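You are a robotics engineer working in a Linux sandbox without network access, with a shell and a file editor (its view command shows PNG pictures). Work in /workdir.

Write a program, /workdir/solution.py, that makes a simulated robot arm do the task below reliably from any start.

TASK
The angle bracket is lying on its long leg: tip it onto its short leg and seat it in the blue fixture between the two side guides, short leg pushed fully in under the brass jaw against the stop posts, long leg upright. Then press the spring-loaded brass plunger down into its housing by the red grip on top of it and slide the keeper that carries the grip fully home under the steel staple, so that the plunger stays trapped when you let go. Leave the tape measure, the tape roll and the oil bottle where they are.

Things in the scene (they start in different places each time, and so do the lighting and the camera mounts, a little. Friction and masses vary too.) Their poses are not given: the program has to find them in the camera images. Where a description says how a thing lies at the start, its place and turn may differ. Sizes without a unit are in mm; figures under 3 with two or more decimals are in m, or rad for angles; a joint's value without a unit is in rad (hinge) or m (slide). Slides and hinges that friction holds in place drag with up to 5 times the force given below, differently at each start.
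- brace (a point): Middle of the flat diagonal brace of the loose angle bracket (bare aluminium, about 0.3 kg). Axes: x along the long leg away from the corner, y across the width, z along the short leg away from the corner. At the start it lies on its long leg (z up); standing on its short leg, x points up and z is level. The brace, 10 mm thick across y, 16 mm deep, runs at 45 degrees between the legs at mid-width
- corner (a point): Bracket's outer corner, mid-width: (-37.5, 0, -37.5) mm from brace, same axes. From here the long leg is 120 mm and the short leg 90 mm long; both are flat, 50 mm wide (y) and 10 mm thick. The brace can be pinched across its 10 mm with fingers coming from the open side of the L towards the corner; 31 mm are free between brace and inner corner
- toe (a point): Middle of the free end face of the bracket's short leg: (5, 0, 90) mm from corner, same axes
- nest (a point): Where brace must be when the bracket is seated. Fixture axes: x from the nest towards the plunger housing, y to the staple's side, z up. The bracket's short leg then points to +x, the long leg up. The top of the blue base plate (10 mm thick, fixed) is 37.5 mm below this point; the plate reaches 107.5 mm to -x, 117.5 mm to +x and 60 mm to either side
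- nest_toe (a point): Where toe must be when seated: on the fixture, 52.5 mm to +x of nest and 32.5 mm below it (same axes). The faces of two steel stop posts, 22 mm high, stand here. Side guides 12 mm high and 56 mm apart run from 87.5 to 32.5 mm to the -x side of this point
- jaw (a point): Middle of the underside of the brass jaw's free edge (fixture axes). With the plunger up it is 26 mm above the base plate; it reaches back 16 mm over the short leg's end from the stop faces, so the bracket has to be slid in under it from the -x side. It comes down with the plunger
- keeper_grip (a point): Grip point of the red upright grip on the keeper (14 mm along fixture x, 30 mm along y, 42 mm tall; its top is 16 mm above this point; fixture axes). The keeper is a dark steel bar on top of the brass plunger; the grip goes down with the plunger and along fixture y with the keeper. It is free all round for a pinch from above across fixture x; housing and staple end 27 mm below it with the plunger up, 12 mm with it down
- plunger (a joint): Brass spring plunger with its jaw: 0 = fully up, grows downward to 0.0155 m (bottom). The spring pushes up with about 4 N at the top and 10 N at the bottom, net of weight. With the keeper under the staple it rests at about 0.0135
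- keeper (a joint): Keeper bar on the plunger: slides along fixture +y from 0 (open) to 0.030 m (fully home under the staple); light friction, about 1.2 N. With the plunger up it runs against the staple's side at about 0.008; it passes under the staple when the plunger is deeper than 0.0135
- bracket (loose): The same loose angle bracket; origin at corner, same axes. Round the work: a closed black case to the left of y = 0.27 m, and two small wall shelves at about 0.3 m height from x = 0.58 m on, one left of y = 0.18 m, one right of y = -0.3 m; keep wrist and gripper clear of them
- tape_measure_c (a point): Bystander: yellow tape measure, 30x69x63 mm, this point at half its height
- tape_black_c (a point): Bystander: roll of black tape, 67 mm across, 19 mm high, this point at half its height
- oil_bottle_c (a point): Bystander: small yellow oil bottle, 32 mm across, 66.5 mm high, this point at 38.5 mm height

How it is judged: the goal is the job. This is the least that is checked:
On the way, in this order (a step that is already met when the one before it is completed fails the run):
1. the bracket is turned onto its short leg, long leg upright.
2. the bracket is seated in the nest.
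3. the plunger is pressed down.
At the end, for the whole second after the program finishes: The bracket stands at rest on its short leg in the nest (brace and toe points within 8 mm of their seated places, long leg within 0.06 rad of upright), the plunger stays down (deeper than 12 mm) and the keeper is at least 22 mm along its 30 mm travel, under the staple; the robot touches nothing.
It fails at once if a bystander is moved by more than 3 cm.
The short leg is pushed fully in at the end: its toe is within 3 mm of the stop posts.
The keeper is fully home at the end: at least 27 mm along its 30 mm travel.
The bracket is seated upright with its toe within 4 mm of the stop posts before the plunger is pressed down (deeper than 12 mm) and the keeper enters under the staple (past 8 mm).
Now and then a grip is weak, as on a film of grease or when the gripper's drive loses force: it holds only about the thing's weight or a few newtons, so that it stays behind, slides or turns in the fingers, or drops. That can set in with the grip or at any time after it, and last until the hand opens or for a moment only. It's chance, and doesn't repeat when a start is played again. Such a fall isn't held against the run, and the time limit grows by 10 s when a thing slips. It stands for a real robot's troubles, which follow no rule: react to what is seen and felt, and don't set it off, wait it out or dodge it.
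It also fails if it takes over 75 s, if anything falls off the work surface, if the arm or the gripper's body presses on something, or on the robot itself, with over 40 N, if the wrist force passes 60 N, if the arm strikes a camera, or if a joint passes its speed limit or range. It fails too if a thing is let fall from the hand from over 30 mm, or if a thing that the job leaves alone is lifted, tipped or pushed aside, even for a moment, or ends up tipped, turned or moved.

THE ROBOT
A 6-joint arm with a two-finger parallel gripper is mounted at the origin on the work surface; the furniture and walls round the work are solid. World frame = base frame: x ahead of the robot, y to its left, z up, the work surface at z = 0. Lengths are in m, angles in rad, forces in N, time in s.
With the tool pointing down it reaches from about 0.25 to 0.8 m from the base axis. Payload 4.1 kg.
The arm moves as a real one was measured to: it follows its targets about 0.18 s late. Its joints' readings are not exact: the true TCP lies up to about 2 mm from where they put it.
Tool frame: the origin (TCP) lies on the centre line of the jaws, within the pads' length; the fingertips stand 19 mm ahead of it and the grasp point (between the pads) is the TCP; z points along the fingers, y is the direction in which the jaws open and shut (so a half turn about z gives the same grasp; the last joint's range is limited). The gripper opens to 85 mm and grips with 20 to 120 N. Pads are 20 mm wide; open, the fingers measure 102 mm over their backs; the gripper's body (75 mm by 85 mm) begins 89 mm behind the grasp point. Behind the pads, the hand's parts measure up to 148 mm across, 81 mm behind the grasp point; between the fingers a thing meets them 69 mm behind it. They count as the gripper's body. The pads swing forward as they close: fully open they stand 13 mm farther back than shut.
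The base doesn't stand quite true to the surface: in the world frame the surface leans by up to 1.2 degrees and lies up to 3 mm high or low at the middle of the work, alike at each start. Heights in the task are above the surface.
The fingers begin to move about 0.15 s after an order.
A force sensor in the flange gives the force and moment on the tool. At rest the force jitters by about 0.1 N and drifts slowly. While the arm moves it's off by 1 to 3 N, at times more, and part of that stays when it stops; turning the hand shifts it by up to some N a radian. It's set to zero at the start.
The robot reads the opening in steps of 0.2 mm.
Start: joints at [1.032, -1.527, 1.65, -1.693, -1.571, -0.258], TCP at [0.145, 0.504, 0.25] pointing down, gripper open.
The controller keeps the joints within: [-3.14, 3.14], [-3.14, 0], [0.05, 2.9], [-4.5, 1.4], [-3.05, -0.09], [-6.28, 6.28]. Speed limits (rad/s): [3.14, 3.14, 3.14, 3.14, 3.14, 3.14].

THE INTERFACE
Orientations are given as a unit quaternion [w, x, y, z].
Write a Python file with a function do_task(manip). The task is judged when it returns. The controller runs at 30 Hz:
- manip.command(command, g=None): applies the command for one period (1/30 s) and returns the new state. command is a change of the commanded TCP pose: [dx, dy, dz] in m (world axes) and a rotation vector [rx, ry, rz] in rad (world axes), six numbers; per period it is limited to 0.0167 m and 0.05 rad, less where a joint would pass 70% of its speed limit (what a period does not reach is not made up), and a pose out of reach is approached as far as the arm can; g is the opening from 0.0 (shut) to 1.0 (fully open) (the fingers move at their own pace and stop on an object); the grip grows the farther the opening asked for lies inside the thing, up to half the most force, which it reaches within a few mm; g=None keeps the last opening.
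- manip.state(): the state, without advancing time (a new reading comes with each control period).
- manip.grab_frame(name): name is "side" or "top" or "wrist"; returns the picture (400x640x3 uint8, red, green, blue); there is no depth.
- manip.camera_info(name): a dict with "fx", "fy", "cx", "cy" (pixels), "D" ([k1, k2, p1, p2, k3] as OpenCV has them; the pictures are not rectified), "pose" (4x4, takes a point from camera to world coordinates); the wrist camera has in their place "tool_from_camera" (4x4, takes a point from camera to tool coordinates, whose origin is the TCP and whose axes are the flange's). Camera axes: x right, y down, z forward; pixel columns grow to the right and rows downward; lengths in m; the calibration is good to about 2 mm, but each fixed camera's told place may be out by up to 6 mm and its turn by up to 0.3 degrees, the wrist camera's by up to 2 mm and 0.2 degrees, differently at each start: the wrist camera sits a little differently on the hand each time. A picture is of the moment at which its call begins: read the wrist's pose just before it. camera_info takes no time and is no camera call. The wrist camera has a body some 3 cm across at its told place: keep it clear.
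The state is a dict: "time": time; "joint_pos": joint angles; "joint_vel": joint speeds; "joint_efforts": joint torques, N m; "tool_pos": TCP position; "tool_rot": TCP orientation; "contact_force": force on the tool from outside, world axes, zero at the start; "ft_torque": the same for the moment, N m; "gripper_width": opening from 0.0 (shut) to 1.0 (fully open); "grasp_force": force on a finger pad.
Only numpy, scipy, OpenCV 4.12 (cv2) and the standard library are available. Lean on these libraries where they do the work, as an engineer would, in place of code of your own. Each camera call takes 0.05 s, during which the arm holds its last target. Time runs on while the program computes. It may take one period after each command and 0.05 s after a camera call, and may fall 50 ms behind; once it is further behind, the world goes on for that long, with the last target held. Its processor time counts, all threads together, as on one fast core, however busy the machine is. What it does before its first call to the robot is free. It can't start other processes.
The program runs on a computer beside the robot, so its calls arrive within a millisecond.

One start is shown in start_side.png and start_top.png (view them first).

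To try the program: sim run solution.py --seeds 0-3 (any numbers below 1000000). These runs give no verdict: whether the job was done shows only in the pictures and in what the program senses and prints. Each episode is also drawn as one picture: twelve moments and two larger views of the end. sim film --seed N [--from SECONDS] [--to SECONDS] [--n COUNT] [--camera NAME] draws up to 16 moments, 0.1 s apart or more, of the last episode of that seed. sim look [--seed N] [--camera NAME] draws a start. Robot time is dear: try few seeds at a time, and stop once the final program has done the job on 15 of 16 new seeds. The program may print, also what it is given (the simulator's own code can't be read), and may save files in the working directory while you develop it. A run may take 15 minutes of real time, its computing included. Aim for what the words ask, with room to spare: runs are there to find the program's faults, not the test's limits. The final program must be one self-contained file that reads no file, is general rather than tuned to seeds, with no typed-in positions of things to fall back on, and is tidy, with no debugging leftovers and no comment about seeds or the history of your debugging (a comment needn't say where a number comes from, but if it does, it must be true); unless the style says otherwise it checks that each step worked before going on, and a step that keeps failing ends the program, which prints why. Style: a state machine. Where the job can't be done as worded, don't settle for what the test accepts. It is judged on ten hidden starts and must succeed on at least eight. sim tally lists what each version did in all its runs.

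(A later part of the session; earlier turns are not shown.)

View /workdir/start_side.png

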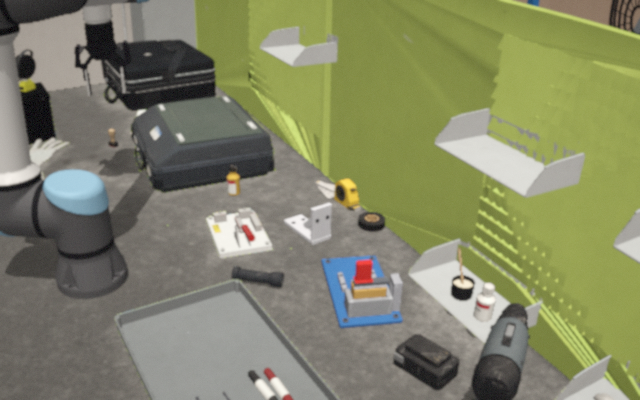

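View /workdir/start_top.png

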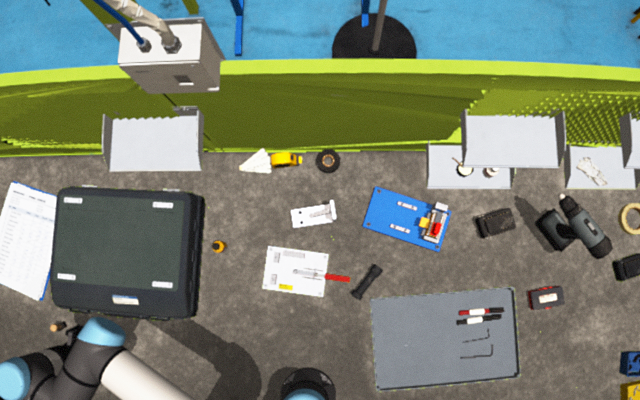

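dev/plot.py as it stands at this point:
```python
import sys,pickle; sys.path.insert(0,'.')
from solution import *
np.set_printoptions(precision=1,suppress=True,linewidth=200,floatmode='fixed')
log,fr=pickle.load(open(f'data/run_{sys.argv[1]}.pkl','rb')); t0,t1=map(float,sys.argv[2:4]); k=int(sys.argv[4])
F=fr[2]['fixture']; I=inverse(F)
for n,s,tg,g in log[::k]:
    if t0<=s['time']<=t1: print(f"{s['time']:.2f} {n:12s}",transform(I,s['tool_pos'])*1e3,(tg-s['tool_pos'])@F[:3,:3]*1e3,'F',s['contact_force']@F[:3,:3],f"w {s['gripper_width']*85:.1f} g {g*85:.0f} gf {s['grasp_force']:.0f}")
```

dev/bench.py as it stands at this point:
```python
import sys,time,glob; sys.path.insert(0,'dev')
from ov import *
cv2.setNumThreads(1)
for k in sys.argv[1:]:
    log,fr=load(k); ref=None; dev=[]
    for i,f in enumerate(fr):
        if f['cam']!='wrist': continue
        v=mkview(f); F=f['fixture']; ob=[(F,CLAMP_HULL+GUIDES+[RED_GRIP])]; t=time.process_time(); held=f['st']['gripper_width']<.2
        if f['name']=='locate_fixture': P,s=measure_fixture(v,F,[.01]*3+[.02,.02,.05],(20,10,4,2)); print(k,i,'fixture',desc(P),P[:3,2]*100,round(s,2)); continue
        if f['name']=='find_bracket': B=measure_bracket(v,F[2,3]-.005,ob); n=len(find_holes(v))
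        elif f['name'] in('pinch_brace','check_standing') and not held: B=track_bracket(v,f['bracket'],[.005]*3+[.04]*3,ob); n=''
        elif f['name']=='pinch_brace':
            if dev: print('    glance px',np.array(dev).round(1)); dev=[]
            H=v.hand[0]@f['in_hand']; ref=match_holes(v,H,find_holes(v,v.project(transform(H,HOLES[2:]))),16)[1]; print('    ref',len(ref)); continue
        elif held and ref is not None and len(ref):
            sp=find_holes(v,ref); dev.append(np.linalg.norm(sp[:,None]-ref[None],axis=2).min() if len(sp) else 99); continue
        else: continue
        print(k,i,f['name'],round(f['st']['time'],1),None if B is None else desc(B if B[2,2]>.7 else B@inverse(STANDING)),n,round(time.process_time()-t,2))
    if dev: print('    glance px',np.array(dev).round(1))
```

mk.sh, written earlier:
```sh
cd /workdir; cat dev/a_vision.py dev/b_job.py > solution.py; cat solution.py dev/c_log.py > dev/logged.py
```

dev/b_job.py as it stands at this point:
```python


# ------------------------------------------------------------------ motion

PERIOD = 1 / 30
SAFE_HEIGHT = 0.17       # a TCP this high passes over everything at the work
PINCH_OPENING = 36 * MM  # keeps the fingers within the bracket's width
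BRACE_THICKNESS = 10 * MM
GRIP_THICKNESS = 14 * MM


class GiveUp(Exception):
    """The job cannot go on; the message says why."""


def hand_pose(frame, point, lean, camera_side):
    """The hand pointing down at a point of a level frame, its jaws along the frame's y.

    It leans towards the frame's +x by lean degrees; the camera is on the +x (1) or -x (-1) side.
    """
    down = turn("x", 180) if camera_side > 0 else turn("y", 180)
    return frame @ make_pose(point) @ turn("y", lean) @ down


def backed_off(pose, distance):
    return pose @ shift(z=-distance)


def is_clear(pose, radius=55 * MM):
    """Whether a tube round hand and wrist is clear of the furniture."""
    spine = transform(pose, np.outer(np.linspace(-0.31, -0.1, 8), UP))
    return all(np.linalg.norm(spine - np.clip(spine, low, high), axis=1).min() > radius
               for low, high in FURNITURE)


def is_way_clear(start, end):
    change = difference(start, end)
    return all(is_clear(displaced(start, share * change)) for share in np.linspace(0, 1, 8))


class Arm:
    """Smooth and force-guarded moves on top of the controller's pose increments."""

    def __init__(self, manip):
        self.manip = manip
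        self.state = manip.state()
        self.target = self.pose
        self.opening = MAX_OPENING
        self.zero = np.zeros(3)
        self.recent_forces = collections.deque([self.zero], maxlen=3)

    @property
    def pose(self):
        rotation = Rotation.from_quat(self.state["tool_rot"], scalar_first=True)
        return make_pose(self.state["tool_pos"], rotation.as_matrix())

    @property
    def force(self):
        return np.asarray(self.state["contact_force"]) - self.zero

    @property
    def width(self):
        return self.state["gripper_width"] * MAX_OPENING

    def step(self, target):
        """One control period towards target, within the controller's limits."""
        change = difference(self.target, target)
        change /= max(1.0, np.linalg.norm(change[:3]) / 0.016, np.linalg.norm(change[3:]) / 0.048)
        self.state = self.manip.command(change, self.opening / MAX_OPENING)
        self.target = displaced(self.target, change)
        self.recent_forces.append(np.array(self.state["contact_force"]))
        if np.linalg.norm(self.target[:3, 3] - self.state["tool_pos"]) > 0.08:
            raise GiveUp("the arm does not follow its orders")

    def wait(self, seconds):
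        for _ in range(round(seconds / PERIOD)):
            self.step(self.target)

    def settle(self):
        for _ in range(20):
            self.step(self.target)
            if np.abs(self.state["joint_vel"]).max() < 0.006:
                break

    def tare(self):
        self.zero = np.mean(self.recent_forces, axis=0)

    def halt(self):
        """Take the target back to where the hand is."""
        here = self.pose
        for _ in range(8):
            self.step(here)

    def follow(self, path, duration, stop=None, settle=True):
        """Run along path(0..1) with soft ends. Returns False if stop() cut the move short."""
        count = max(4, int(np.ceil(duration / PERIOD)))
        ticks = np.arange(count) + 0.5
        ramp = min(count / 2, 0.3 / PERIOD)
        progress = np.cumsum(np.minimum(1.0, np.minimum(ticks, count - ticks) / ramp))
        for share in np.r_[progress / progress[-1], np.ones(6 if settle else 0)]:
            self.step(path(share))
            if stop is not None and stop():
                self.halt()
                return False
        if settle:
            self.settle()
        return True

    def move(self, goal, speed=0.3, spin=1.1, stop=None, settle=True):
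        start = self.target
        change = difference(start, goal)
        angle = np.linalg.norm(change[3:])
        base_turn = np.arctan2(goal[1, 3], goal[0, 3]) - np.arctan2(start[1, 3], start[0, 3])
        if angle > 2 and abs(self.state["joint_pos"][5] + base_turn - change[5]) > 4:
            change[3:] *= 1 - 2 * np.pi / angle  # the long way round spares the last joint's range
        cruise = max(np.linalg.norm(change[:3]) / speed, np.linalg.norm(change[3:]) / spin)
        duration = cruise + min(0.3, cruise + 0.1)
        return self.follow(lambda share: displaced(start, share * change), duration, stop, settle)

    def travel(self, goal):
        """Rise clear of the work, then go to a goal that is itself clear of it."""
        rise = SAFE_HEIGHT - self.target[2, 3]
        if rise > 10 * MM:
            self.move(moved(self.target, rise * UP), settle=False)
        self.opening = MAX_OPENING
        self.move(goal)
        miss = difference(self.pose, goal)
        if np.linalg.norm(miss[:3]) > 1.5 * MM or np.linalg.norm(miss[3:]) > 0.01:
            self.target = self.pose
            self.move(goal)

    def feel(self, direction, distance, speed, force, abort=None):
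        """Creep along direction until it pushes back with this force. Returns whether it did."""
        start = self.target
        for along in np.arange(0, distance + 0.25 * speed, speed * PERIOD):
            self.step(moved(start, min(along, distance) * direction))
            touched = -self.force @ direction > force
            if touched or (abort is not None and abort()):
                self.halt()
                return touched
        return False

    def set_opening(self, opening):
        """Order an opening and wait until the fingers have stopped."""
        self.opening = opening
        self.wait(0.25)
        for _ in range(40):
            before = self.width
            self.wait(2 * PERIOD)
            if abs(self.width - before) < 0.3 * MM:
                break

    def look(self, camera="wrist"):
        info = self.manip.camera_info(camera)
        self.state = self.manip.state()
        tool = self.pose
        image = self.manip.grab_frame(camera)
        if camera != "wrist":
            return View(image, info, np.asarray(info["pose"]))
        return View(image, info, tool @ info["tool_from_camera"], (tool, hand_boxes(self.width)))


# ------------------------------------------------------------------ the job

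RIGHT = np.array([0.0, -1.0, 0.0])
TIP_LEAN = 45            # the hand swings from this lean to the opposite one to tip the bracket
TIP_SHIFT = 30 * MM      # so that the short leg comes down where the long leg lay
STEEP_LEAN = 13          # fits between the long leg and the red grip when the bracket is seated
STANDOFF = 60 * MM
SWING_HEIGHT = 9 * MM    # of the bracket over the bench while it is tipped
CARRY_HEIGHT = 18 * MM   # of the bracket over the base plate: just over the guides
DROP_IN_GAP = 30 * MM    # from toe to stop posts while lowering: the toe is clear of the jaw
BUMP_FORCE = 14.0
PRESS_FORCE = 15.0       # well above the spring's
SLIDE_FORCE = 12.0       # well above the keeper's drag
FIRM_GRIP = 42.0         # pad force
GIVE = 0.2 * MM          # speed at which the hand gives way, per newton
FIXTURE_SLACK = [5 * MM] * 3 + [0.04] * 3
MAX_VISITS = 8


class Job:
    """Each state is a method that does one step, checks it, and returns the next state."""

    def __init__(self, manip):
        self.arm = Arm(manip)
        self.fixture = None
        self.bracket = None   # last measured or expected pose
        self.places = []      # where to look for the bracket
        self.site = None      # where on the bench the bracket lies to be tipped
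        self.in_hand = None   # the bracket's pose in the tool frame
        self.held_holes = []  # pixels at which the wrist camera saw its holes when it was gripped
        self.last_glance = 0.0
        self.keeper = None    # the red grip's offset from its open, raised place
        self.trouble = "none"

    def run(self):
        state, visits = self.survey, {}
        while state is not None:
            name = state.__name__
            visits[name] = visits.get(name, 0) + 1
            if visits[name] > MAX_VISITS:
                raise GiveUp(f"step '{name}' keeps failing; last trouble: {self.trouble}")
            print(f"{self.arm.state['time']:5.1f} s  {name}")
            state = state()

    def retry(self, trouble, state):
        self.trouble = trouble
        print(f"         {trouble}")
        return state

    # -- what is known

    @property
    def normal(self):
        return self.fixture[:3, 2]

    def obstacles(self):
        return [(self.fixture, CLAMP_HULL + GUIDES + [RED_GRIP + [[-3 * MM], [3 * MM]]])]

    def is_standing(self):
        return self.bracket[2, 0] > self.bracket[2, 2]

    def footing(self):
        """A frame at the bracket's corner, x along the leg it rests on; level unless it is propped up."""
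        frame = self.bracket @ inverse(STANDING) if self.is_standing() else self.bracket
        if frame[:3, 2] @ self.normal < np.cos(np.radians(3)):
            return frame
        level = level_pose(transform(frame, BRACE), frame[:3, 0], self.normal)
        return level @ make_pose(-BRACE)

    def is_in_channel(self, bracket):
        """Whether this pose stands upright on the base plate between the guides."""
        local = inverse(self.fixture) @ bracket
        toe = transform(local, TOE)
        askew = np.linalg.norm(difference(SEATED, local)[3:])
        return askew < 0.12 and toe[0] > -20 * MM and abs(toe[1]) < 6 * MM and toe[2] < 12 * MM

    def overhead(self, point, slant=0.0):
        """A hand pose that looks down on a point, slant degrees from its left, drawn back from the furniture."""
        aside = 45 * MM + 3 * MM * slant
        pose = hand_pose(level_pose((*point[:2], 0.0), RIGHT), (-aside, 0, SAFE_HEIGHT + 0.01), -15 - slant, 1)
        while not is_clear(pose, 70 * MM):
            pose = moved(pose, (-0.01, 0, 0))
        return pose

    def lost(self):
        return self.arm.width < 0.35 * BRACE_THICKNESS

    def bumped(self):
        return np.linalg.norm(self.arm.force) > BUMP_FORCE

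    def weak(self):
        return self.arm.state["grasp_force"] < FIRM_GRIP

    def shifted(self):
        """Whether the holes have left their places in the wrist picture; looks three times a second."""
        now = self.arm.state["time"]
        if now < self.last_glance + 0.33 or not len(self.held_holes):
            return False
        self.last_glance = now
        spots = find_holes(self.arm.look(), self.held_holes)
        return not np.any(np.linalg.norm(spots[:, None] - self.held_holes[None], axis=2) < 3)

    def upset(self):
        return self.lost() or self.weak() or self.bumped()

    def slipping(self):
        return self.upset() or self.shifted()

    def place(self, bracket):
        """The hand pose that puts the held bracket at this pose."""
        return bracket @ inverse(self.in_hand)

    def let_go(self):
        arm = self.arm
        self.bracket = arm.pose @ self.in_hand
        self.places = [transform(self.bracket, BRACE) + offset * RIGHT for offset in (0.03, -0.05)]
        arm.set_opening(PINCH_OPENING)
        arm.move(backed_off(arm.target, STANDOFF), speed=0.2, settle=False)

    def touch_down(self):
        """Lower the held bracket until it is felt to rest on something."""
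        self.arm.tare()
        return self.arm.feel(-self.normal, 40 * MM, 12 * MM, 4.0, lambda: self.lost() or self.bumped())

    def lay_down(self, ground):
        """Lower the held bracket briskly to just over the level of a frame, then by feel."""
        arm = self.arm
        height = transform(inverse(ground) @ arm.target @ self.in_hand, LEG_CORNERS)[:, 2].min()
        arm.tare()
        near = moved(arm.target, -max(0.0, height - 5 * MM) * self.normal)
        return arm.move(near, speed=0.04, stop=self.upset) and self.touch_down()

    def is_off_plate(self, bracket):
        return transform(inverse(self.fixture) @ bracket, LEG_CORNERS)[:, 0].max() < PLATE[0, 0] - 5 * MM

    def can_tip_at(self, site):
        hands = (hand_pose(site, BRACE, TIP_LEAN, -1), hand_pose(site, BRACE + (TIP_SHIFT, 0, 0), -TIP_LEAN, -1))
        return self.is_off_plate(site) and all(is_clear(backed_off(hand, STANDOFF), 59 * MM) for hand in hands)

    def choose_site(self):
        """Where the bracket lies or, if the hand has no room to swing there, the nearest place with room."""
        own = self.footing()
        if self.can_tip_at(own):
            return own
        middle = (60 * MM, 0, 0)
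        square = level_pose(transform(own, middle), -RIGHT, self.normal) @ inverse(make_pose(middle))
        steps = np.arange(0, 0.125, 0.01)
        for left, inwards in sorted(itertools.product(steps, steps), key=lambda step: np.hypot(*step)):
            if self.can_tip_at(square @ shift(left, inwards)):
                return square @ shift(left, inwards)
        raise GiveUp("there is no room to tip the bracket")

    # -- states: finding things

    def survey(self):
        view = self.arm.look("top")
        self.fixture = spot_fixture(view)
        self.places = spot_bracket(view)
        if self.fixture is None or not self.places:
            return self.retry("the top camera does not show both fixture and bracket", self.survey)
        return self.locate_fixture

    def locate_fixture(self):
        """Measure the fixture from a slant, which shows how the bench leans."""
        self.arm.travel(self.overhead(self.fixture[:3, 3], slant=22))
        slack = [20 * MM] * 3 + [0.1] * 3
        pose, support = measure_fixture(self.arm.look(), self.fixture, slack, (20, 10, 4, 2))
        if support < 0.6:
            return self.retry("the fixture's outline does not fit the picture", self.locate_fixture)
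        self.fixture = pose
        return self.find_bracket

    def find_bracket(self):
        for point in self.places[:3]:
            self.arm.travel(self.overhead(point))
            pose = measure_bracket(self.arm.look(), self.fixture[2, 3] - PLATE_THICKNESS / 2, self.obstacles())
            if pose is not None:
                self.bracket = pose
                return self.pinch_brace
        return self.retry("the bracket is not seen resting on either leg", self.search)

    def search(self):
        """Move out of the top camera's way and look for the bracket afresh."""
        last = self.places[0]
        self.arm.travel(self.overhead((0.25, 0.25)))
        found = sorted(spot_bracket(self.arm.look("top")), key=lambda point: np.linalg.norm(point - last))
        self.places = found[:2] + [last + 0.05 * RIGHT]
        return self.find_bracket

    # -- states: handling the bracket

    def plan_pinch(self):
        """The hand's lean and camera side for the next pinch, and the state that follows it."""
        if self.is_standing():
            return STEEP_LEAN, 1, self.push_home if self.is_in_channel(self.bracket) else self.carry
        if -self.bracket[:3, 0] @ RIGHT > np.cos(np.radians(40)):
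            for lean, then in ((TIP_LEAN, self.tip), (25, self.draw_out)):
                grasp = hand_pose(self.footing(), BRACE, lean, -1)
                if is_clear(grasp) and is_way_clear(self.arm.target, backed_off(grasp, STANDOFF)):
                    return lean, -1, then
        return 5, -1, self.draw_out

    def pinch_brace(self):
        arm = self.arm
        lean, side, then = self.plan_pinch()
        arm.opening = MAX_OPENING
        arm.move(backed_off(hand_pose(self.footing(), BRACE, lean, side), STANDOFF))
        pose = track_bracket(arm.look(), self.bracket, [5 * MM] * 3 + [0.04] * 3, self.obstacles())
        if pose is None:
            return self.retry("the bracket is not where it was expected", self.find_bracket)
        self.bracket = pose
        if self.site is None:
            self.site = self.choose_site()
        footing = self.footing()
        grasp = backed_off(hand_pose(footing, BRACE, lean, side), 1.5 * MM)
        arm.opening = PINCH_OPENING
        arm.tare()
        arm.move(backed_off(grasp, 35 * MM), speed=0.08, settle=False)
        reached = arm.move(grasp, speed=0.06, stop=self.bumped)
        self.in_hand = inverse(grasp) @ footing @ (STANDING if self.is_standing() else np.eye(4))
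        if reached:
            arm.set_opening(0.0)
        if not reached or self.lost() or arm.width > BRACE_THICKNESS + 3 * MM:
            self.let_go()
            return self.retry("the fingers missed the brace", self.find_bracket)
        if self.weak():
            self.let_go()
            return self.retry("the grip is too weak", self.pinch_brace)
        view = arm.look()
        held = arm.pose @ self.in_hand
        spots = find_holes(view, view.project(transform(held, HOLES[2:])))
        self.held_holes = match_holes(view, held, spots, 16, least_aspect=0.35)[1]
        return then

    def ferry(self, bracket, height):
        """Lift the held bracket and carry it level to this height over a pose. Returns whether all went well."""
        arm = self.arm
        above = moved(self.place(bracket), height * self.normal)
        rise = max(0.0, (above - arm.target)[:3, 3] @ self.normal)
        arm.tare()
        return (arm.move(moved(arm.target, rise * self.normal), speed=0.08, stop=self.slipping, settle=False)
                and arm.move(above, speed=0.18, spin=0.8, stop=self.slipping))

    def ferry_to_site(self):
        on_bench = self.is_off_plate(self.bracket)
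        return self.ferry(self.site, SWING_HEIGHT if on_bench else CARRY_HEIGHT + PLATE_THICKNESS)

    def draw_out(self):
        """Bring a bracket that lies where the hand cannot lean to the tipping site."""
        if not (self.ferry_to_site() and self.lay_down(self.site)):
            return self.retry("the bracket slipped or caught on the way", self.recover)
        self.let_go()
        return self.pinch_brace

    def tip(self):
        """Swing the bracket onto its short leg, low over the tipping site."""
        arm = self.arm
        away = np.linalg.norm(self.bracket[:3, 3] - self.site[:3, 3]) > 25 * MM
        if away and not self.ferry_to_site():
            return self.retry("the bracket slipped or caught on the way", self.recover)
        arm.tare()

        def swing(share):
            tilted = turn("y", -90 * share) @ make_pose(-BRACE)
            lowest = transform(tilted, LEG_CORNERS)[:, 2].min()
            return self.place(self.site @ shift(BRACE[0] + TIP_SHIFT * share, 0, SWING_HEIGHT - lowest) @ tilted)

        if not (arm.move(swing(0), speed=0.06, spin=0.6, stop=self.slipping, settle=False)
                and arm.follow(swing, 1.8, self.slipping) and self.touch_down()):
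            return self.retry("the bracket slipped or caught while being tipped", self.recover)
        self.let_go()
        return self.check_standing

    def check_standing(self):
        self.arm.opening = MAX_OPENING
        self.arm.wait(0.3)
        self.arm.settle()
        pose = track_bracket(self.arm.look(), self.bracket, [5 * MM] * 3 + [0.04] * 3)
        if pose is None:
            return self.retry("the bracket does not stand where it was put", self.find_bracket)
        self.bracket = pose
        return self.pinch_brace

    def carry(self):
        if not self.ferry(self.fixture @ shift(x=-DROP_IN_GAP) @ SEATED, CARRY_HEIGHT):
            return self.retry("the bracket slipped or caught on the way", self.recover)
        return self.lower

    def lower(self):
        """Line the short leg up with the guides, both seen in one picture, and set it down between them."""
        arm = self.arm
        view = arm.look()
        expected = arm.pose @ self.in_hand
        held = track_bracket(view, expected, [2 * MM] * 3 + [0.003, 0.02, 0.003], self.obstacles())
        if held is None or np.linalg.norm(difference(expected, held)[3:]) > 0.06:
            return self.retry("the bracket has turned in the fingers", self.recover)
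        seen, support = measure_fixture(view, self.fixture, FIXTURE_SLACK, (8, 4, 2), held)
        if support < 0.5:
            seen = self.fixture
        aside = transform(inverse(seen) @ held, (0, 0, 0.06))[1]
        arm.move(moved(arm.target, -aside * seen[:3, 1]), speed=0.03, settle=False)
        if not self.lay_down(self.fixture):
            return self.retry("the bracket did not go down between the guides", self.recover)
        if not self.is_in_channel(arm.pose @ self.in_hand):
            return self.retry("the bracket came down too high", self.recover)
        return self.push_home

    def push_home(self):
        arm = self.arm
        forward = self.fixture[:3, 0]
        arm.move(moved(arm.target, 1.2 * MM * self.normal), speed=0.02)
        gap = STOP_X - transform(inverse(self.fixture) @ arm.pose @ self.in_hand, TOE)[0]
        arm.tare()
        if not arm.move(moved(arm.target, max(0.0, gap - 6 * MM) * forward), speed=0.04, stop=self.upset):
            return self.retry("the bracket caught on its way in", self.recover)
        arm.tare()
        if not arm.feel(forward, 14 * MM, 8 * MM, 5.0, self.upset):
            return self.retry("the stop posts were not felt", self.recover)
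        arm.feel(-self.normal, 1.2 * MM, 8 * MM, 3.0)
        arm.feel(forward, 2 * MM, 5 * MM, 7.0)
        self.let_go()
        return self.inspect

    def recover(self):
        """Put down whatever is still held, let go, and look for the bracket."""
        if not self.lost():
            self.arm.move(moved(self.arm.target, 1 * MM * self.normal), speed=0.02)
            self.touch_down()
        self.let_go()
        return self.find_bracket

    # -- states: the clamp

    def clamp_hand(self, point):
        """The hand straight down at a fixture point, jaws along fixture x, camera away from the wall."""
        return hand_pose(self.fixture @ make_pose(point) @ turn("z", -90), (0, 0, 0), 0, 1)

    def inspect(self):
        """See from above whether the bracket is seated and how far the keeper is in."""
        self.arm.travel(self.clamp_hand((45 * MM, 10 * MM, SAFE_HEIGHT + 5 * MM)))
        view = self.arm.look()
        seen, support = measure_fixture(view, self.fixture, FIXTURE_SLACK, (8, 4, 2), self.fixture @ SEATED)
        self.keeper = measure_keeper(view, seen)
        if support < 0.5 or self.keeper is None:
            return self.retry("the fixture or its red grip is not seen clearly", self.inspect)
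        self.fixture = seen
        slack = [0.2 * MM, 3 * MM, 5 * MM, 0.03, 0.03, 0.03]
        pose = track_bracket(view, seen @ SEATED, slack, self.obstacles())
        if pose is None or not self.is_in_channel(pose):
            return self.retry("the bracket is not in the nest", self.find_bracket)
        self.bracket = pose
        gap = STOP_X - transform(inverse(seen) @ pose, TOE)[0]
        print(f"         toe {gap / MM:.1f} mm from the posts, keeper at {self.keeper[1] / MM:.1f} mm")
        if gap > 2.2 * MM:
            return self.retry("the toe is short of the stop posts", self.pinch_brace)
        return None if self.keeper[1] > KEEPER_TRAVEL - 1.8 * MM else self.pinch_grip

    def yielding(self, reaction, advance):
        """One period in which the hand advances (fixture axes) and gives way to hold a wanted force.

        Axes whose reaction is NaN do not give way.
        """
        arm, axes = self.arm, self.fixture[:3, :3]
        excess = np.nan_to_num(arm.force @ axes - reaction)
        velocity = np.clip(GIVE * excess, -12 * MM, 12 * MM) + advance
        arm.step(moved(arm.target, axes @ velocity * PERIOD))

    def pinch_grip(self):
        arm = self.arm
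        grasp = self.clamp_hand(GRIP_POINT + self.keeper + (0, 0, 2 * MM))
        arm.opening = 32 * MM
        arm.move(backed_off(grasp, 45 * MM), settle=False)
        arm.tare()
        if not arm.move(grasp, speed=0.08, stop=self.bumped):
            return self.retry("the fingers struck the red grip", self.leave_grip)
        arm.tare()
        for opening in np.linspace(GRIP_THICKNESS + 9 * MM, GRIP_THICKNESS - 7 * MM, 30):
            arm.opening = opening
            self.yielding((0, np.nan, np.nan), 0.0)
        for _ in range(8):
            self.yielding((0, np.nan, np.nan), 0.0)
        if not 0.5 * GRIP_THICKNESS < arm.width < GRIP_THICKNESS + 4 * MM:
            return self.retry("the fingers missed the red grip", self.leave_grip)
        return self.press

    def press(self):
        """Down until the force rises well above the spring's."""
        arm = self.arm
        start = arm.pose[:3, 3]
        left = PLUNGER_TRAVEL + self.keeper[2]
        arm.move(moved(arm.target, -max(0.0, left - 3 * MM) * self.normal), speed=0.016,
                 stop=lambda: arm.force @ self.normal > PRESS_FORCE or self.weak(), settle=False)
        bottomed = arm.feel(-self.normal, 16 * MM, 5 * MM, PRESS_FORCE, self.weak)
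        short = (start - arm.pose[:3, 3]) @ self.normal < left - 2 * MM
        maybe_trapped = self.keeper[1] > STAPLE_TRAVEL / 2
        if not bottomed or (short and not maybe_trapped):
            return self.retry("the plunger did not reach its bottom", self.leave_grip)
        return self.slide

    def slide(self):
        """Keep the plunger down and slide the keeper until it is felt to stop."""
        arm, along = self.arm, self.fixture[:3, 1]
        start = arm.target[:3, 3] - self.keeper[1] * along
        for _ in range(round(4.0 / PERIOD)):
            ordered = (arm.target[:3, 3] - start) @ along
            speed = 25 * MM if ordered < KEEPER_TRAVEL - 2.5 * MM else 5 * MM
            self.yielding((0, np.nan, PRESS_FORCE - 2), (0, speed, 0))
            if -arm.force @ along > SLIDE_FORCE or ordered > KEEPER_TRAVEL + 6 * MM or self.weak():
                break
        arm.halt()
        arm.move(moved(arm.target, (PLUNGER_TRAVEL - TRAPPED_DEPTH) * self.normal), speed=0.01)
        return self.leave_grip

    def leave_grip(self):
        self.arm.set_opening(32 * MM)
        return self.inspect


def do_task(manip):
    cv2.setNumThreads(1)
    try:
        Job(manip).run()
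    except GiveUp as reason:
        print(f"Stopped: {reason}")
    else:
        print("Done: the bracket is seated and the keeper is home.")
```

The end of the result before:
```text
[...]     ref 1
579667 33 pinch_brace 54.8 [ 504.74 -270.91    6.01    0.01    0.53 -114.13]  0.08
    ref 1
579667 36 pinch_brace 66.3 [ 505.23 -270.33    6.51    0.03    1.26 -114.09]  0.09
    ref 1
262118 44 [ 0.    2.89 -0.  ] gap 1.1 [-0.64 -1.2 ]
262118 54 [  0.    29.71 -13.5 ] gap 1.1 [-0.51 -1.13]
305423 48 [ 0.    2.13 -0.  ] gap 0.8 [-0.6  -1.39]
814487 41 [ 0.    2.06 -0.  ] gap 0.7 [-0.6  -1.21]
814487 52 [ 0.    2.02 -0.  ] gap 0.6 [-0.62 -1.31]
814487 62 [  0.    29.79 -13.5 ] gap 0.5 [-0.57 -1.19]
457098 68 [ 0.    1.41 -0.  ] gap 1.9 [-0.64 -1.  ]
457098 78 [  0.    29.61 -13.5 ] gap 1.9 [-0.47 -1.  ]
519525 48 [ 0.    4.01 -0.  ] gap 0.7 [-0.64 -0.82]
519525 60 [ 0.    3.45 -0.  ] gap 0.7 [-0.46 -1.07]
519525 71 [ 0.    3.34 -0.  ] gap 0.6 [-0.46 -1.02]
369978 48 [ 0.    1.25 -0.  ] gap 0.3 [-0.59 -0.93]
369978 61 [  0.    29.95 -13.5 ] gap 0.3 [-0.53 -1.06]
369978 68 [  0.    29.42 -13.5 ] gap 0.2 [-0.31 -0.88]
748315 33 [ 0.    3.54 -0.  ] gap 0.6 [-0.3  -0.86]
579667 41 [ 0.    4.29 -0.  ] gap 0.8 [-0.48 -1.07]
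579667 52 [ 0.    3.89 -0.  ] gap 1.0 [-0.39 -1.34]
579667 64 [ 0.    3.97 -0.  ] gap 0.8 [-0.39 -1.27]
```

```bash
cd /workdir; sed -i 's|maybe_trapped = self.keeper\[1\] > STAPLE_TRAVEL / 2|maybe_trapped = self.keeper[1] > STAPLE_TRAVEL - 3.5 * MM|' dev/b_job.py; sh dev/mk.sh; cat > dev/brief.py <<'E'
import sys,re
out=""
for l in sys.stdin:
    m=re.match(r"\s+([\d.]+) s  (\w+)$",l)
    if m: out+=f" {m[2]}@{float(m[1]):.0f}"
    elif 'printed' in l or 'drawn' in l: pass
    elif l.startswith('seed'): out+="\n\n"+l.strip()
    elif 'peaks' in l: out+=" "+l[l.index('{'):].strip()+"\n  "
    else: out+=" ["+l.strip()+"]"
print(out)
E
sim run dev/logged.py --seeds 5-10 | python3 dev/brief.py
```

```text


seed 5: ran (51.89 s, 1.81 s of it while the program computed) {'wrist_N': 23.82, 'joint_speed': 0.38}
   survey@0 locate_fixture@0 find_bracket@4 pinch_brace@5 tip@9 [the bracket slipped or caught while being tipped] recover@10 find_bracket@12 pinch_brace@14 tip@18 check_standing@24 pinch_brace@24 carry@28 lower@31 push_home@32 inspect@38 [toe 0.9 mm from the posts, keeper at 3.3 mm] pinch_grip@40 press@43 slide@46 leave_grip@48 inspect@49 [toe 1.0 mm from the posts, keeper at 30.0 mm] [Done: the bracket is seated and the keeper is home.] [log 748315 normal [-0.0099 -0.0216  0.9997]]

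seed 6: ran (61.04 s, 1.99 s of it while the program computed) {'wrist_N': 23.63, 'joint_speed': 0.36}
   survey@0 locate_fixture@0 find_bracket@4 pinch_brace@5 draw_out@9 pinch_brace@13 tip@17 check_standing@22 pinch_brace@22 carry@26 [the bracket slipped or caught on the way] recover@27 find_bracket@29 pinch_brace@31 carry@36 lower@39 push_home@41 inspect@47 [toe 0.5 mm from the posts, keeper at 4.3 mm] pinch_grip@50 press@53 slide@55 leave_grip@58 inspect@58 [toe 0.6 mm from the posts, keeper at 29.5 mm] [Done: the bracket is seated and the keeper is home.] [log 579667 normal [-0.0068 -0.0204  0.9998]]

seed 7: ran (43.69 s, 1.26 s of it while the program computed) {'wrist_N': 22.4, 'joint_speed': 0.39}
   survey@0 locate_fixture@0 find_bracket@4 pinch_brace@5 tip@9 check_standing@14 pinch_brace@15 carry@19 lower@22 push_home@24 inspect@29 [toe 0.6 mm from the posts, keeper at 2.2 mm] pinch_grip@32 press@35 slide@37 leave_grip@40 inspect@40 [toe 0.5 mm from the posts, keeper at 30.0 mm] [Done: the bracket is seated and the keeper is home.] [log 814487 normal [-0.011  -0.0196  0.9997]]

seed 8: ran (43.78 s, 1.11 s of it while the program computed) {'wrist_N': 23.29, 'joint_speed': 0.36}
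   survey@0 locate_fixture@0 find_bracket@4 pinch_brace@5 tip@9 check_standing@14 pinch_brace@15 carry@19 lower@22 push_home@24 inspect@29 [toe 0.7 mm from the posts, keeper at 1.5 mm] pinch_grip@32 press@35 slide@38 leave_grip@40 inspect@41 [toe 0.8 mm from the posts, keeper at 29.8 mm] [Done: the bracket is seated and the keeper is home.] [log 124104 normal [-0.0069 -0.0237  0.9997]]

seed 9: ran (44.95 s, 1.45 s of it while the program computed) {'wrist_N': 22.96, 'joint_speed': 0.36}
   survey@0 locate_fixture@0 find_bracket@4 pinch_brace@5 tip@10 check_standing@16 pinch_brace@16 carry@20 lower@24 push_home@26 inspect@31 [toe 0.7 mm from the posts, keeper at 0.9 mm] pinch_grip@34 press@37 slide@39 leave_grip@42 inspect@42 [toe 0.8 mm from the posts, keeper at 30.0 mm] [Done: the bracket is seated and the keeper is home.] [log 162865 normal [-0.0033 -0.0211  0.9998]]

seed 10: ran (44.51 s, 0.92 s of it while the program computed) {'wrist_N': 23.31, 'joint_speed': 0.36}
   survey@0 locate_fixture@0 find_bracket@4 pinch_brace@5 tip@9 [the bracket slipped or caught while being tipped] recover@12 find_bracket@14 pinch_brace@16 carry@20 lower@23 push_home@25 inspect@30 [toe 0.6 mm from the posts, keeper at 3.7 mm] pinch_grip@33 press@36 slide@38 leave_grip@41 inspect@42 [toe 0.7 mm from the posts, keeper at 29.3 mm] [Done: the bracket is seated and the keeper is home.] [log 947476 normal [-0.0037 -0.0192  0.9998]] [6 run]
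```

```bash
cd /workdir; ls -t pics | head -7; cp pics/$(ls -t pics | grep _9.png | head -1) m.png; python3 dev/plot.py 748315 9.2 10.3 3;  python3 dev/plot.py 579667 26.2 27.2 3; python3 dev/plot.py 947476 10.8 12.2 3
```

View /workdir/m.png

```text
film_47_10.png
film_47_9.png
film_47_8.png
film_47_7.png
film_47_6.png
film_47_5.png
film_41_7.png
9.28 tip          [-217.7   -1.7   27.8] [ 0.1 -0.4  0.7] F [ 0.1  1.5 -0.3] w 7.8 g 0 gf 42
9.38 tip          [-217.6   -2.3   28.0] [ 0.3 -0.7  1.8] F [-0.2  1.2 -2.7] w 7.8 g 0 gf 42
9.47 tip          [-217.4   -2.9   28.9] [ 0.0 -0.1  0.2] F [-0.0  1.5 -2.6] w 7.8 g 0 gf 41
9.57 tip          [-217.4   -2.6   29.2] [-0.1  0.1 -0.9] F [-0.3  1.2  2.1] w 7.8 g 0 gf 42
9.68 tip          [-217.4   -2.4   29.0] [-0.1 -0.1 -0.8] F [-0.6  1.4  4.8] w 7.8 g 0 gf 42
9.78 recover      [-217.4   -2.3   28.9] [-0.1 -0.2 -0.4] F [-0.4  1.5  4.7] w 7.8 g 0 gf 42
9.88 recover      [-217.4   -2.4   29.0] [-0.1 -0.2  0.2] F [0.0 2.0 1.8] w 7.8 g 0 gf 42
9.97 recover      [-217.5   -2.5   29.1] [-0.0 -0.0  0.2] F [-0.1  1.8 -1.0] w 7.8 g 0 gf 41
10.07 recover      [-217.6   -2.6   29.1] [0.0 0.1 0.2] F [ 0.3  1.7 -1.8] w 7.8 g 0 gf 41
10.18 recover      [-217.6   -2.7   29.1] [0.0 0.1 0.2] F [ 0.1  1.8 -2.1] w 7.8 g 0 gf 41
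10.28 recover      [-217.5   -2.6   29.0] [-0.0  0.1 -1.0] F [-0.4  0.8  0.7] w 7.8 g 0 gf 42
26.37 carry        [-317.2 -124.4   28.0] [-0.0 -0.1  0.0] F [4.7 1.2 0.6] w 9.4 g 0 gf 12
26.47 carry        [-317.2 -124.5   28.0] [-0.0  0.0 -0.0] F [ 4.8  1.3 -0.9] w 9.4 g 0 gf 11
26.57 carry        [-317.2 -124.5   28.0] [-0.0  0.0 -0.0] F [ 5.0  1.0 -0.2] w 9.4 g 0 gf 11
26.67 recover      [-317.2 -124.5   28.0] [-0.0  0.0 -0.0] F [4.9 0.8 0.1] w 9.4 g 0 gf 11
26.77 recover      [-317.2 -124.5   28.0] [-0.0  0.0  0.3] F [ 4.7  0.8 -0.9] w 9.4 g 0 gf 11
26.87 recover      [-317.2 -124.5   28.2] [-0.0  0.1  0.7] F [ 4.9  0.7 -1.1] w 9.4 g 0 gf 11
26.97 recover      [-317.2 -124.5   28.6] [-0.0  0.1  0.4] F [ 4.9  0.7 -1.3] w 9.4 g 0 gf 11
27.07 recover      [-317.2 -124.5   28.8] [-0.0  0.1  0.2] F [ 5.1  0.7 -1.3] w 9.4 g 0 gf 11
27.17 recover      [-317.2 -124.5   28.9] [-0.0  0.1  0.1] F [ 5.0  0.9 -1.1] w 9.4 g 0 gf 11
10.88 tip          [-231.5 -101.5   48.8] [-2.2  0.1 -0.1] F [-0.5  2.0 -3.7] w 6.6 g 0 gf 62
10.98 tip          [-233.2 -102.2   47.7] [-2.3  0.2 -1.0] F [-1.5  2.4 -3.9] w 6.6 g 0 gf 62
11.13 tip          [-235.6 -103.3   44.8] [-1.6  0.6 -0.7] F [-0.5  3.3 -3.4] w 6.6 g 0 gf 62
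11.23 tip          [-236.9 -103.6   43.3] [-2.0  0.2 -2.3] F [-0.7  2.7 -2.9] w 6.6 g 0 gf 62
11.33 tip          [-238.5 -104.2   40.9] [-1.9  0.2 -2.9] F [-0.5  2.4 -2.8] w 6.6 g 0 gf 62
11.48 tip          [-240.2 -104.7   37.3] [-1.1  0.4 -1.2] F [-0.4  2.7 -3.9] w 6.6 g 0 gf 62
11.58 tip          [-240.8 -104.6   36.1] [-0.7  0.2 -0.6] F [-0.7  2.7 -3.5] w 6.6 g 0 gf 62
11.68 tip          [-241.2 -104.5   35.5] [-0.4  0.1 -0.1] F [-0.7  1.9 -2.5] w 6.6 g 0 gf 59
11.83 tip          [-241.4 -104.5   35.3] [-0.2  0.1  0.1] F [-1.1  2.2 -3.0] w 6.6 g 0 gf 59
11.93 tip          [-241.4 -104.6   35.2] [0.1 0.0 0.1] F [-1.2  2.1 -2.9] w 6.6 g 0 gf 59
12.03 tip          [-241.3 -104.6   35.2] [0.0 0.1 0.1] F [-1.5  2.4 -2.6] w 6.6 g 0 gf 59
12.13 recover      [-241.3 -104.6   35.3] [-0.0  0.1  0.2] F [-1.6  2.3 -2.4] w 6.6 g 0 gf 59
```

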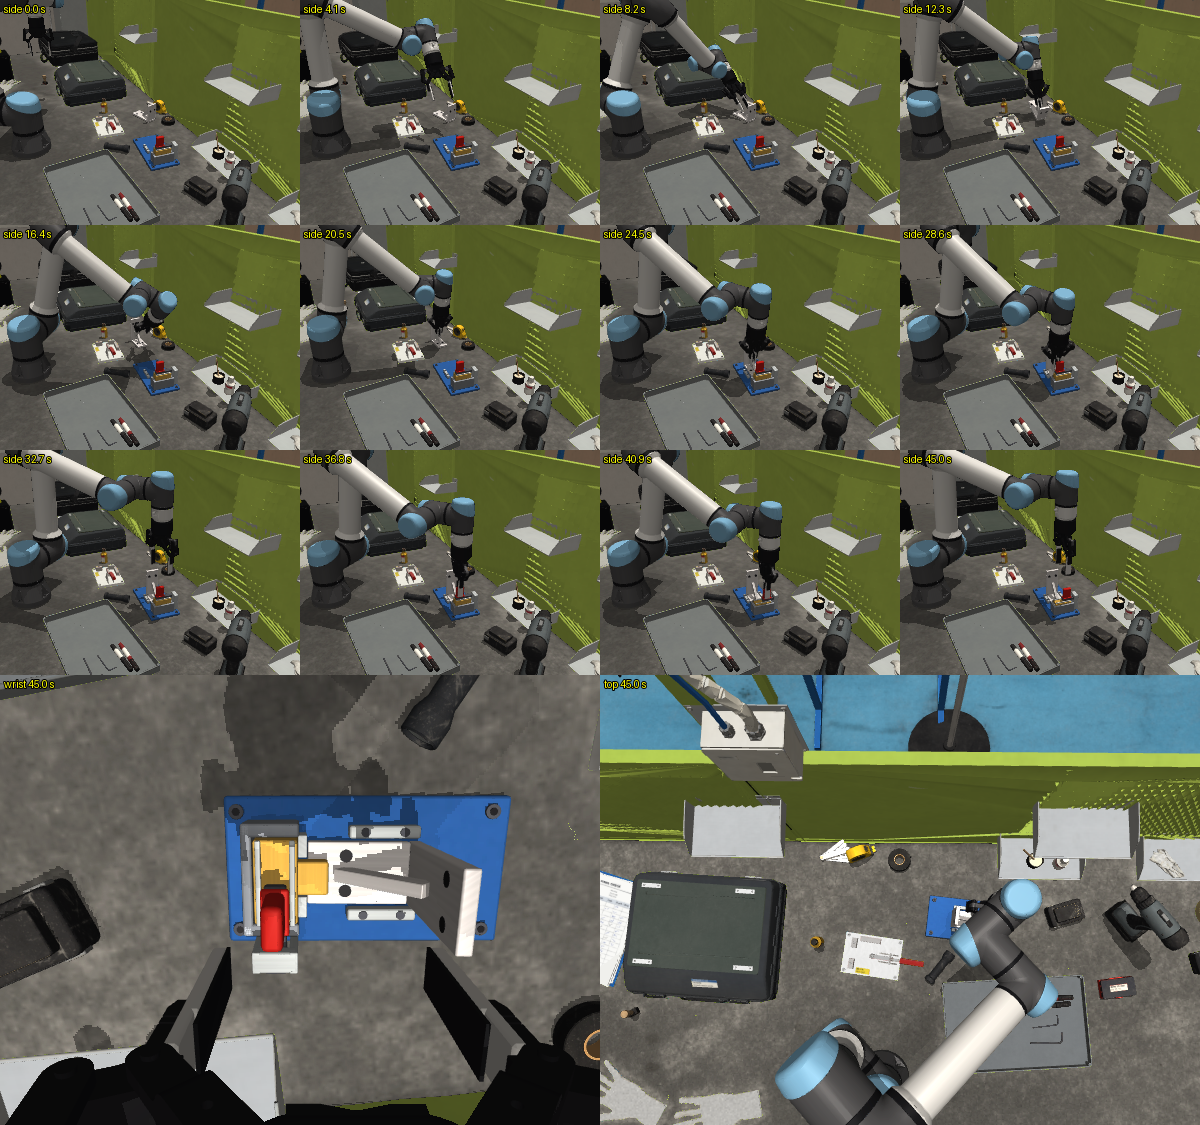

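```bash
cd /workdir; cat > dev/hook.py <<'E'
def _mk(state, cond):
    S = dict(t=None)
    def hook(m, c, g):
        a = m.job.arm; now = a.state["time"]
        if S["t"] is None and m.name == state and cond(m.job, now - m.t0): S["t"] = now; print("         FORCED DROP")
        if S["t"] is not None and now < S["t"] + 0.45:
            m.mask = state != "slide"; return c, (0.16 if state != "slide" else 0.25)
        m.mask = False
        return c, g
    return hook
_c = _M.command
def _cmd(s, c, g=None):
    st = dict(_c(s, c, g))
    if getattr(s, "mask", False): st["grasp_force"] = 60
    return st
_M.command = _cmd
def _x(j): return transform(inverse(j.fixture), j.arm.pose[:3, 3])
SC = dict(
 swing=_mk("tip", lambda j, t: abs(j.arm.pose[2, 2]) > 0.97),
 edge=_mk("carry", lambda j, t: _x(j)[0] > -0.135),
 guide=_mk("carry", lambda j, t: _x(j)[0] > -0.095),
 slide=_mk("slide", lambda j, t: _x(j)[1] > -0.0075))
E
for s in swing:11 edge:12 guide:13 slide:14; do n=${s%:*}; cat dev/logged.py dev/hook.py > dev/st_$n.py; echo "HOOK=SC['$n']" >> dev/st_$n.py; sim run dev/st_$n.py --seeds ${s#*:} | python3 dev/brief.py; done
```

```text


seed 11: ran (62.23 s, 1.97 s of it while the program computed) {'wrist_N': 21.92, 'joint_speed': 0.36}
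   survey@0 locate_fixture@0 find_bracket@4 pinch_brace@5 tip@9 [the bracket slipped or caught while being tipped] recover@10 find_bracket@12 pinch_brace@14 tip@18 [FORCED DROP] [the bracket slipped or caught while being tipped] recover@20 find_bracket@22 pinch_brace@24 tip@28 check_standing@34 pinch_brace@34 carry@38 lower@41 push_home@43 inspect@48 [toe 0.3 mm from the posts, keeper at 1.3 mm] pinch_grip@51 press@54 slide@56 leave_grip@59 inspect@59 [toe 0.4 mm from the posts, keeper at 30.0 mm] [Done: the bracket is seated and the keeper is home.] [log 039079 normal [-0.0095 -0.0217  0.9997]] [1 run]


seed 12: ran (67.16 s, 1.74 s of it while the program computed) {'wrist_N': 25.47, 'joint_speed': 0.36}
   survey@0 locate_fixture@0 find_bracket@4 pinch_brace@5 draw_out@9 [the bracket slipped or caught on the way] recover@9 find_bracket@11 pinch_brace@13 draw_out@17 pinch_brace@21 tip@25 check_standing@30 pinch_brace@30 carry@34 [FORCED DROP] [the bracket slipped or caught on the way] recover@37 find_bracket@38 pinch_brace@40 carry@44 lower@46 push_home@48 inspect@53 [toe 0.5 mm from the posts, keeper at 3.2 mm] pinch_grip@56 press@59 slide@61 leave_grip@64 inspect@64 [toe 0.6 mm from the posts, keeper at 29.3 mm] [Done: the bracket is seated and the keeper is home.] [log 399690 normal [-0.004  -0.022   0.9997]] [1 run]


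seed 13: ran (50.57 s, 1.07 s of it while the program computed) {'wrist_N': 24.5, 'joint_speed': 0.53}
   survey@0 locate_fixture@0 find_bracket@4 pinch_brace@5 tip@9 check_standing@16 pinch_brace@16 carry@20 [FORCED DROP] [the bracket slipped or caught on the way] recover@23 find_bracket@25 pinch_brace@27 push_home@31 inspect@36 [toe 0.9 mm from the posts, keeper at 4.4 mm] pinch_grip@39 press@42 slide@45 leave_grip@47 inspect@48 [toe 0.8 mm from the posts, keeper at 29.2 mm] [Done: the bracket is seated and the keeper is home.] [log 977211 normal [-0.0015 -0.018   0.9998]] [1 run]


seed 14: ran (49.9 s, 1.5 s of it while the program computed) {'wrist_N': 30.07, 'joint_speed': 0.36}
   survey@0 locate_fixture@0 find_bracket@4 pinch_brace@5 tip@9 check_standing@14 pinch_brace@15 carry@19 lower@22 push_home@24 inspect@29 [toe 0.9 mm from the posts, keeper at 4.2 mm] pinch_grip@31 press@35 slide@37 [FORCED DROP] leave_grip@38 inspect@39 [toe 0.7 mm from the posts, keeper at 6.6 mm] pinch_grip@40 press@43 slide@45 leave_grip@47 inspect@47 [toe 0.8 mm from the posts, keeper at 29.7 mm] [Done: the bracket is seated and the keeper is home.] [log 607790 normal [-0.0067 -0.0214  0.9997]] [1 run]
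```

```bash
cd /workdir; python3 dev/plot.py 039079 9.3 10.2 4;  python3 dev/plot.py 399690 8.9 9.5 3; python3 dev/bench.py 039079 399690 | grep -A1 -E "glance|ref" | head -20
cat >> dev/hook.py <<'E'
def _mk2(state, cond, push=None, width=0.16, hold=0.45):
    S = dict(t=None, n=0)
    def hook(m, c, g):
        j = m.job; now = j.arm.state["time"]
        if S["t"] is None and m.name == state and cond(j):
            S["t"] = now; print("         FORCED DROP")
            if push is not None:
                here = j.arm.target; d = j.fixture[:3, :3] @ push(j)
                for k in range(15): m.m.command(np.r_[d / 15, 0, 0, 0], g)
                for k in range(10): m.m.command(np.zeros(6), g)
                for k in range(15): m.m.command(np.zeros(6), 0.4)
                for k in range(10): m.m.command(np.r_[0, 0, 0.003, 0, 0, 0], 0.4)
                j.arm.target = moved(here, d + [0, 0, .03]); j.arm.state = m.m.state()
                return np.zeros(6), 0.4
        if S["t"] is not None and now < S["t"] + hold and push is None:
            m.mask = True; return c, width
        m.mask = False
        return c, g
    return hook
def _t(j): return transform(inverse(j.fixture), j.arm.target[:3, 3])
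SC.update(
 topple=_mk2("recover", lambda j: False),
 slide2=_mk("slide", lambda j, t: _x(j)[1] > -0.0055),
 loose=_mk2("carry", lambda j: _x(j)[0] > -0.2, None, 0.1185, 1.5))
def _stage(dx, dy):
    lower = Job.lower; S = dict(done=False)
    def lower2(self):
        if S["done"]: return lower(self)
        S["done"] = True; print("         STAGED DROP"); a = self.arm
        a.move(moved(a.target, self.fixture[:3, :3] @ [dx, dy, 0]), speed=.1); a.set_opening(0.03); a.wait(.5); self.let_go(); return self.find_bracket
    lower2.__name__ = "lower"; Job.lower = lower2
E
mk(){ cat dev/logged.py dev/hook.py > dev/st.py; echo "$1" >> dev/st.py; sim run dev/st.py --seeds $2 | python3 dev/brief.py; }
mk "_stage(-0.072,0.005)" 15; mk "_stage(-0.01,0.012)" 16; mk "HOOK=SC['loose']" 17;  mk "HOOK=SC['slide2']" 18
```

```text
9.34 tip          [-326.2   -4.9   25.1] [-0.0  0.0 -0.0] F [-4.1 -0.7 -2.3] w 9.4 g 0 gf 8
9.47 tip          [-326.2   -4.9   25.1] [-0.0  0.0 -0.0] F [-4.2 -1.4 -1.2] w 9.4 g 0 gf 8
9.61 recover      [-326.2   -4.9   25.1] [ 0.0 -0.0  0.1] F [-4.2 -1.4 -1.3] w 9.4 g 0 gf 8
9.74 recover      [-326.2   -4.9   25.3] [0.0 0.0 0.7] F [-4.2 -0.8 -2.2] w 9.4 g 0 gf 8
9.88 recover      [-326.2   -4.9   25.8] [-0.0  0.0  0.3] F [-4.2 -0.9 -2.1] w 9.4 g 0 gf 8
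10.01 recover      [-326.2   -4.9   26.0] [0.0 0.0 0.1] F [-4.2 -1.0 -2.1] w 9.4 g 0 gf 8
10.14 recover      [-326.2   -4.8   25.9] [ 0.0 -0.0 -1.0] F [-4.2 -1.9 -0.3] w 9.4 g 0 gf 8
8.95 draw_out     [-253.7  -16.7   26.4] [ 0.1 -0.2 -0.1] F [-1.8  0.8  2.9] w 6.8 g 0 gf 61
9.05 draw_out     [-253.6  -17.0   26.6] [-0.0  0.1  2.5] F [-1.9  0.7 -2.2] w 8.3 g 0 gf 32
9.15 draw_out     [-253.6  -17.0   26.9] [-0.0  0.1 -0.5] F [-1.8  0.8  0.5] w 8.3 g 0 gf 32
9.25 draw_out     [-253.6  -16.8   26.8] [ 0.0 -0.1 -0.4] F [-1.3 -0.0  4.1] w 8.3 g 0 gf 33
9.35 recover      [-253.7  -16.8   26.7] [ 0.1 -0.1 -0.3] F [-1.6 -0.1  4.1] w 8.3 g 0 gf 33
9.45 recover      [-253.6  -16.8   26.8] [ 0.0 -0.1  0.4] F [-1.6  1.1  1.0] w 8.3 g 0 gf 32
    ref 2
039079 6 find_bracket 13.9 [489.52 -25.27  -7.55  -0.88  -1.63  89.63] 8 0.36
--
    glance px [0.]
    ref 2
039079 15 find_bracket 23.9 [488.46 -13.98  -7.52  -0.75  -1.49  89.77] 14 0.58
--
    glance px [ 0.   0.1  0.1  0.1  0.1 11.6]
    ref 2
039079 27 check_standing 33.9 [489.93  76.21   1.31  -0.17   2.08 -90.18]  0.09
--
    glance px [0.  0.  0.  0.  0.1 0.2 0.2 0.3 0.3]
    ref 2
    glance px [0.  0.2 2.  2.  2.  2.  2.  2.  1.9 2.  1.9]
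399690 1 fixture [ 454.08 -202.64    4.01    0.1     1.27 -118.12] [-1.19 -1.88 99.98] 1.0
--
    ref 0
399690 5 find_bracket 12.9 [563.42  -7.94  -4.23  -0.79  -1.67  95.83] 11 0.51
--
    ref 0


seed 15: stopped at 75.00 s: out of time (75.0 s, 2.66 s of it while the program computed) {'wrist_N': 12.47, 'joint_speed': 0.34}
   survey@0 locate_fixture@0 find_bracket@4 pinch_brace@5 draw_out@9 pinch_brace@13 tip@17 [the bracket slipped or caught while being tipped] recover@17 find_bracket@19 pinch_brace@21 tip@25 check_standing@30 pinch_brace@31 carry@35 [the bracket slipped or caught on the way] recover@35 find_bracket@37 pinch_brace@39 carry@43 lower@46 [STAGED DROP] find_bracket@49 pinch_brace@53 draw_out@57 pinch_brace@61 tip@65 check_standing@70 pinch_brace@70 carry@74 [log 534538 normal [-0.0125 -0.0242  0.9996]] [1 run]


seed 16: ran (68.39 s, 2.83 s of it while the program computed) {'wrist_N': 23.35, 'joint_speed': 0.36}
   survey@0 locate_fixture@0 find_bracket@4 pinch_brace@5 tip@9 [the bracket slipped or caught while being tipped] recover@10 find_bracket@12 pinch_brace@13 tip@18 check_standing@23 pinch_brace@23 carry@27 lower@30 [STAGED DROP] find_bracket@32 [the bracket is not seen resting on either leg] search@36 find_bracket@38 pinch_brace@41 carry@46 lower@47 push_home@49 inspect@54 [toe 0.7 mm from the posts, keeper at 2.3 mm] pinch_grip@57 press@60 slide@62 leave_grip@65 inspect@66 [toe 0.7 mm from the posts, keeper at 29.9 mm] [Done: the bracket is seated and the keeper is home.] [log 234312 normal [-0.0092 -0.0197  0.9998]] [1 run]


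seed 17: ran (64.15 s, 1.47 s of it while the program computed) {'wrist_N': 23.96, 'joint_speed': 0.36}
   survey@0 locate_fixture@0 find_bracket@4 pinch_brace@5 tip@9 check_standing@14 pinch_brace@15 carry@19 [FORCED DROP] [the bracket slipped or caught on the way] recover@21 find_bracket@24 pinch_brace@25 carry@29 lower@31 push_home@33 inspect@38 [toe 2.4 mm from the posts, keeper at -0.4 mm] [the toe is short of the stop posts] pinch_brace@41 push_home@46 inspect@50 [toe 0.9 mm from the posts, keeper at -0.4 mm] pinch_grip@53 press@56 slide@58 leave_grip@61 inspect@61 [toe 1.0 mm from the posts, keeper at 29.3 mm] [Done: the bracket is seated and the keeper is home.] [log 434448 normal [-0.0043 -0.0183  0.9998]] [1 run]


seed 18: ran (50.66 s, 1.07 s of it while the program computed) {'wrist_N': 28.34, 'joint_speed': 0.36}
   survey@0 locate_fixture@0 find_bracket@3 pinch_brace@5 tip@9 check_standing@15 pinch_brace@16 carry@19 lower@22 push_home@24 inspect@29 [toe 0.8 mm from the posts, keeper at 2.9 mm] pinch_grip@32 press@35 slide@38 [FORCED DROP] leave_grip@39 inspect@40 [toe 0.8 mm from the posts, keeper at 8.6 mm] pinch_grip@41 press@44 slide@46 leave_grip@47 inspect@48 [toe 0.9 mm from the posts, keeper at 29.9 mm] [Done: the bracket is seated and the keeper is home.] [log 359962 normal [-0.0094 -0.0215  0.9997]] [1 run]
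```

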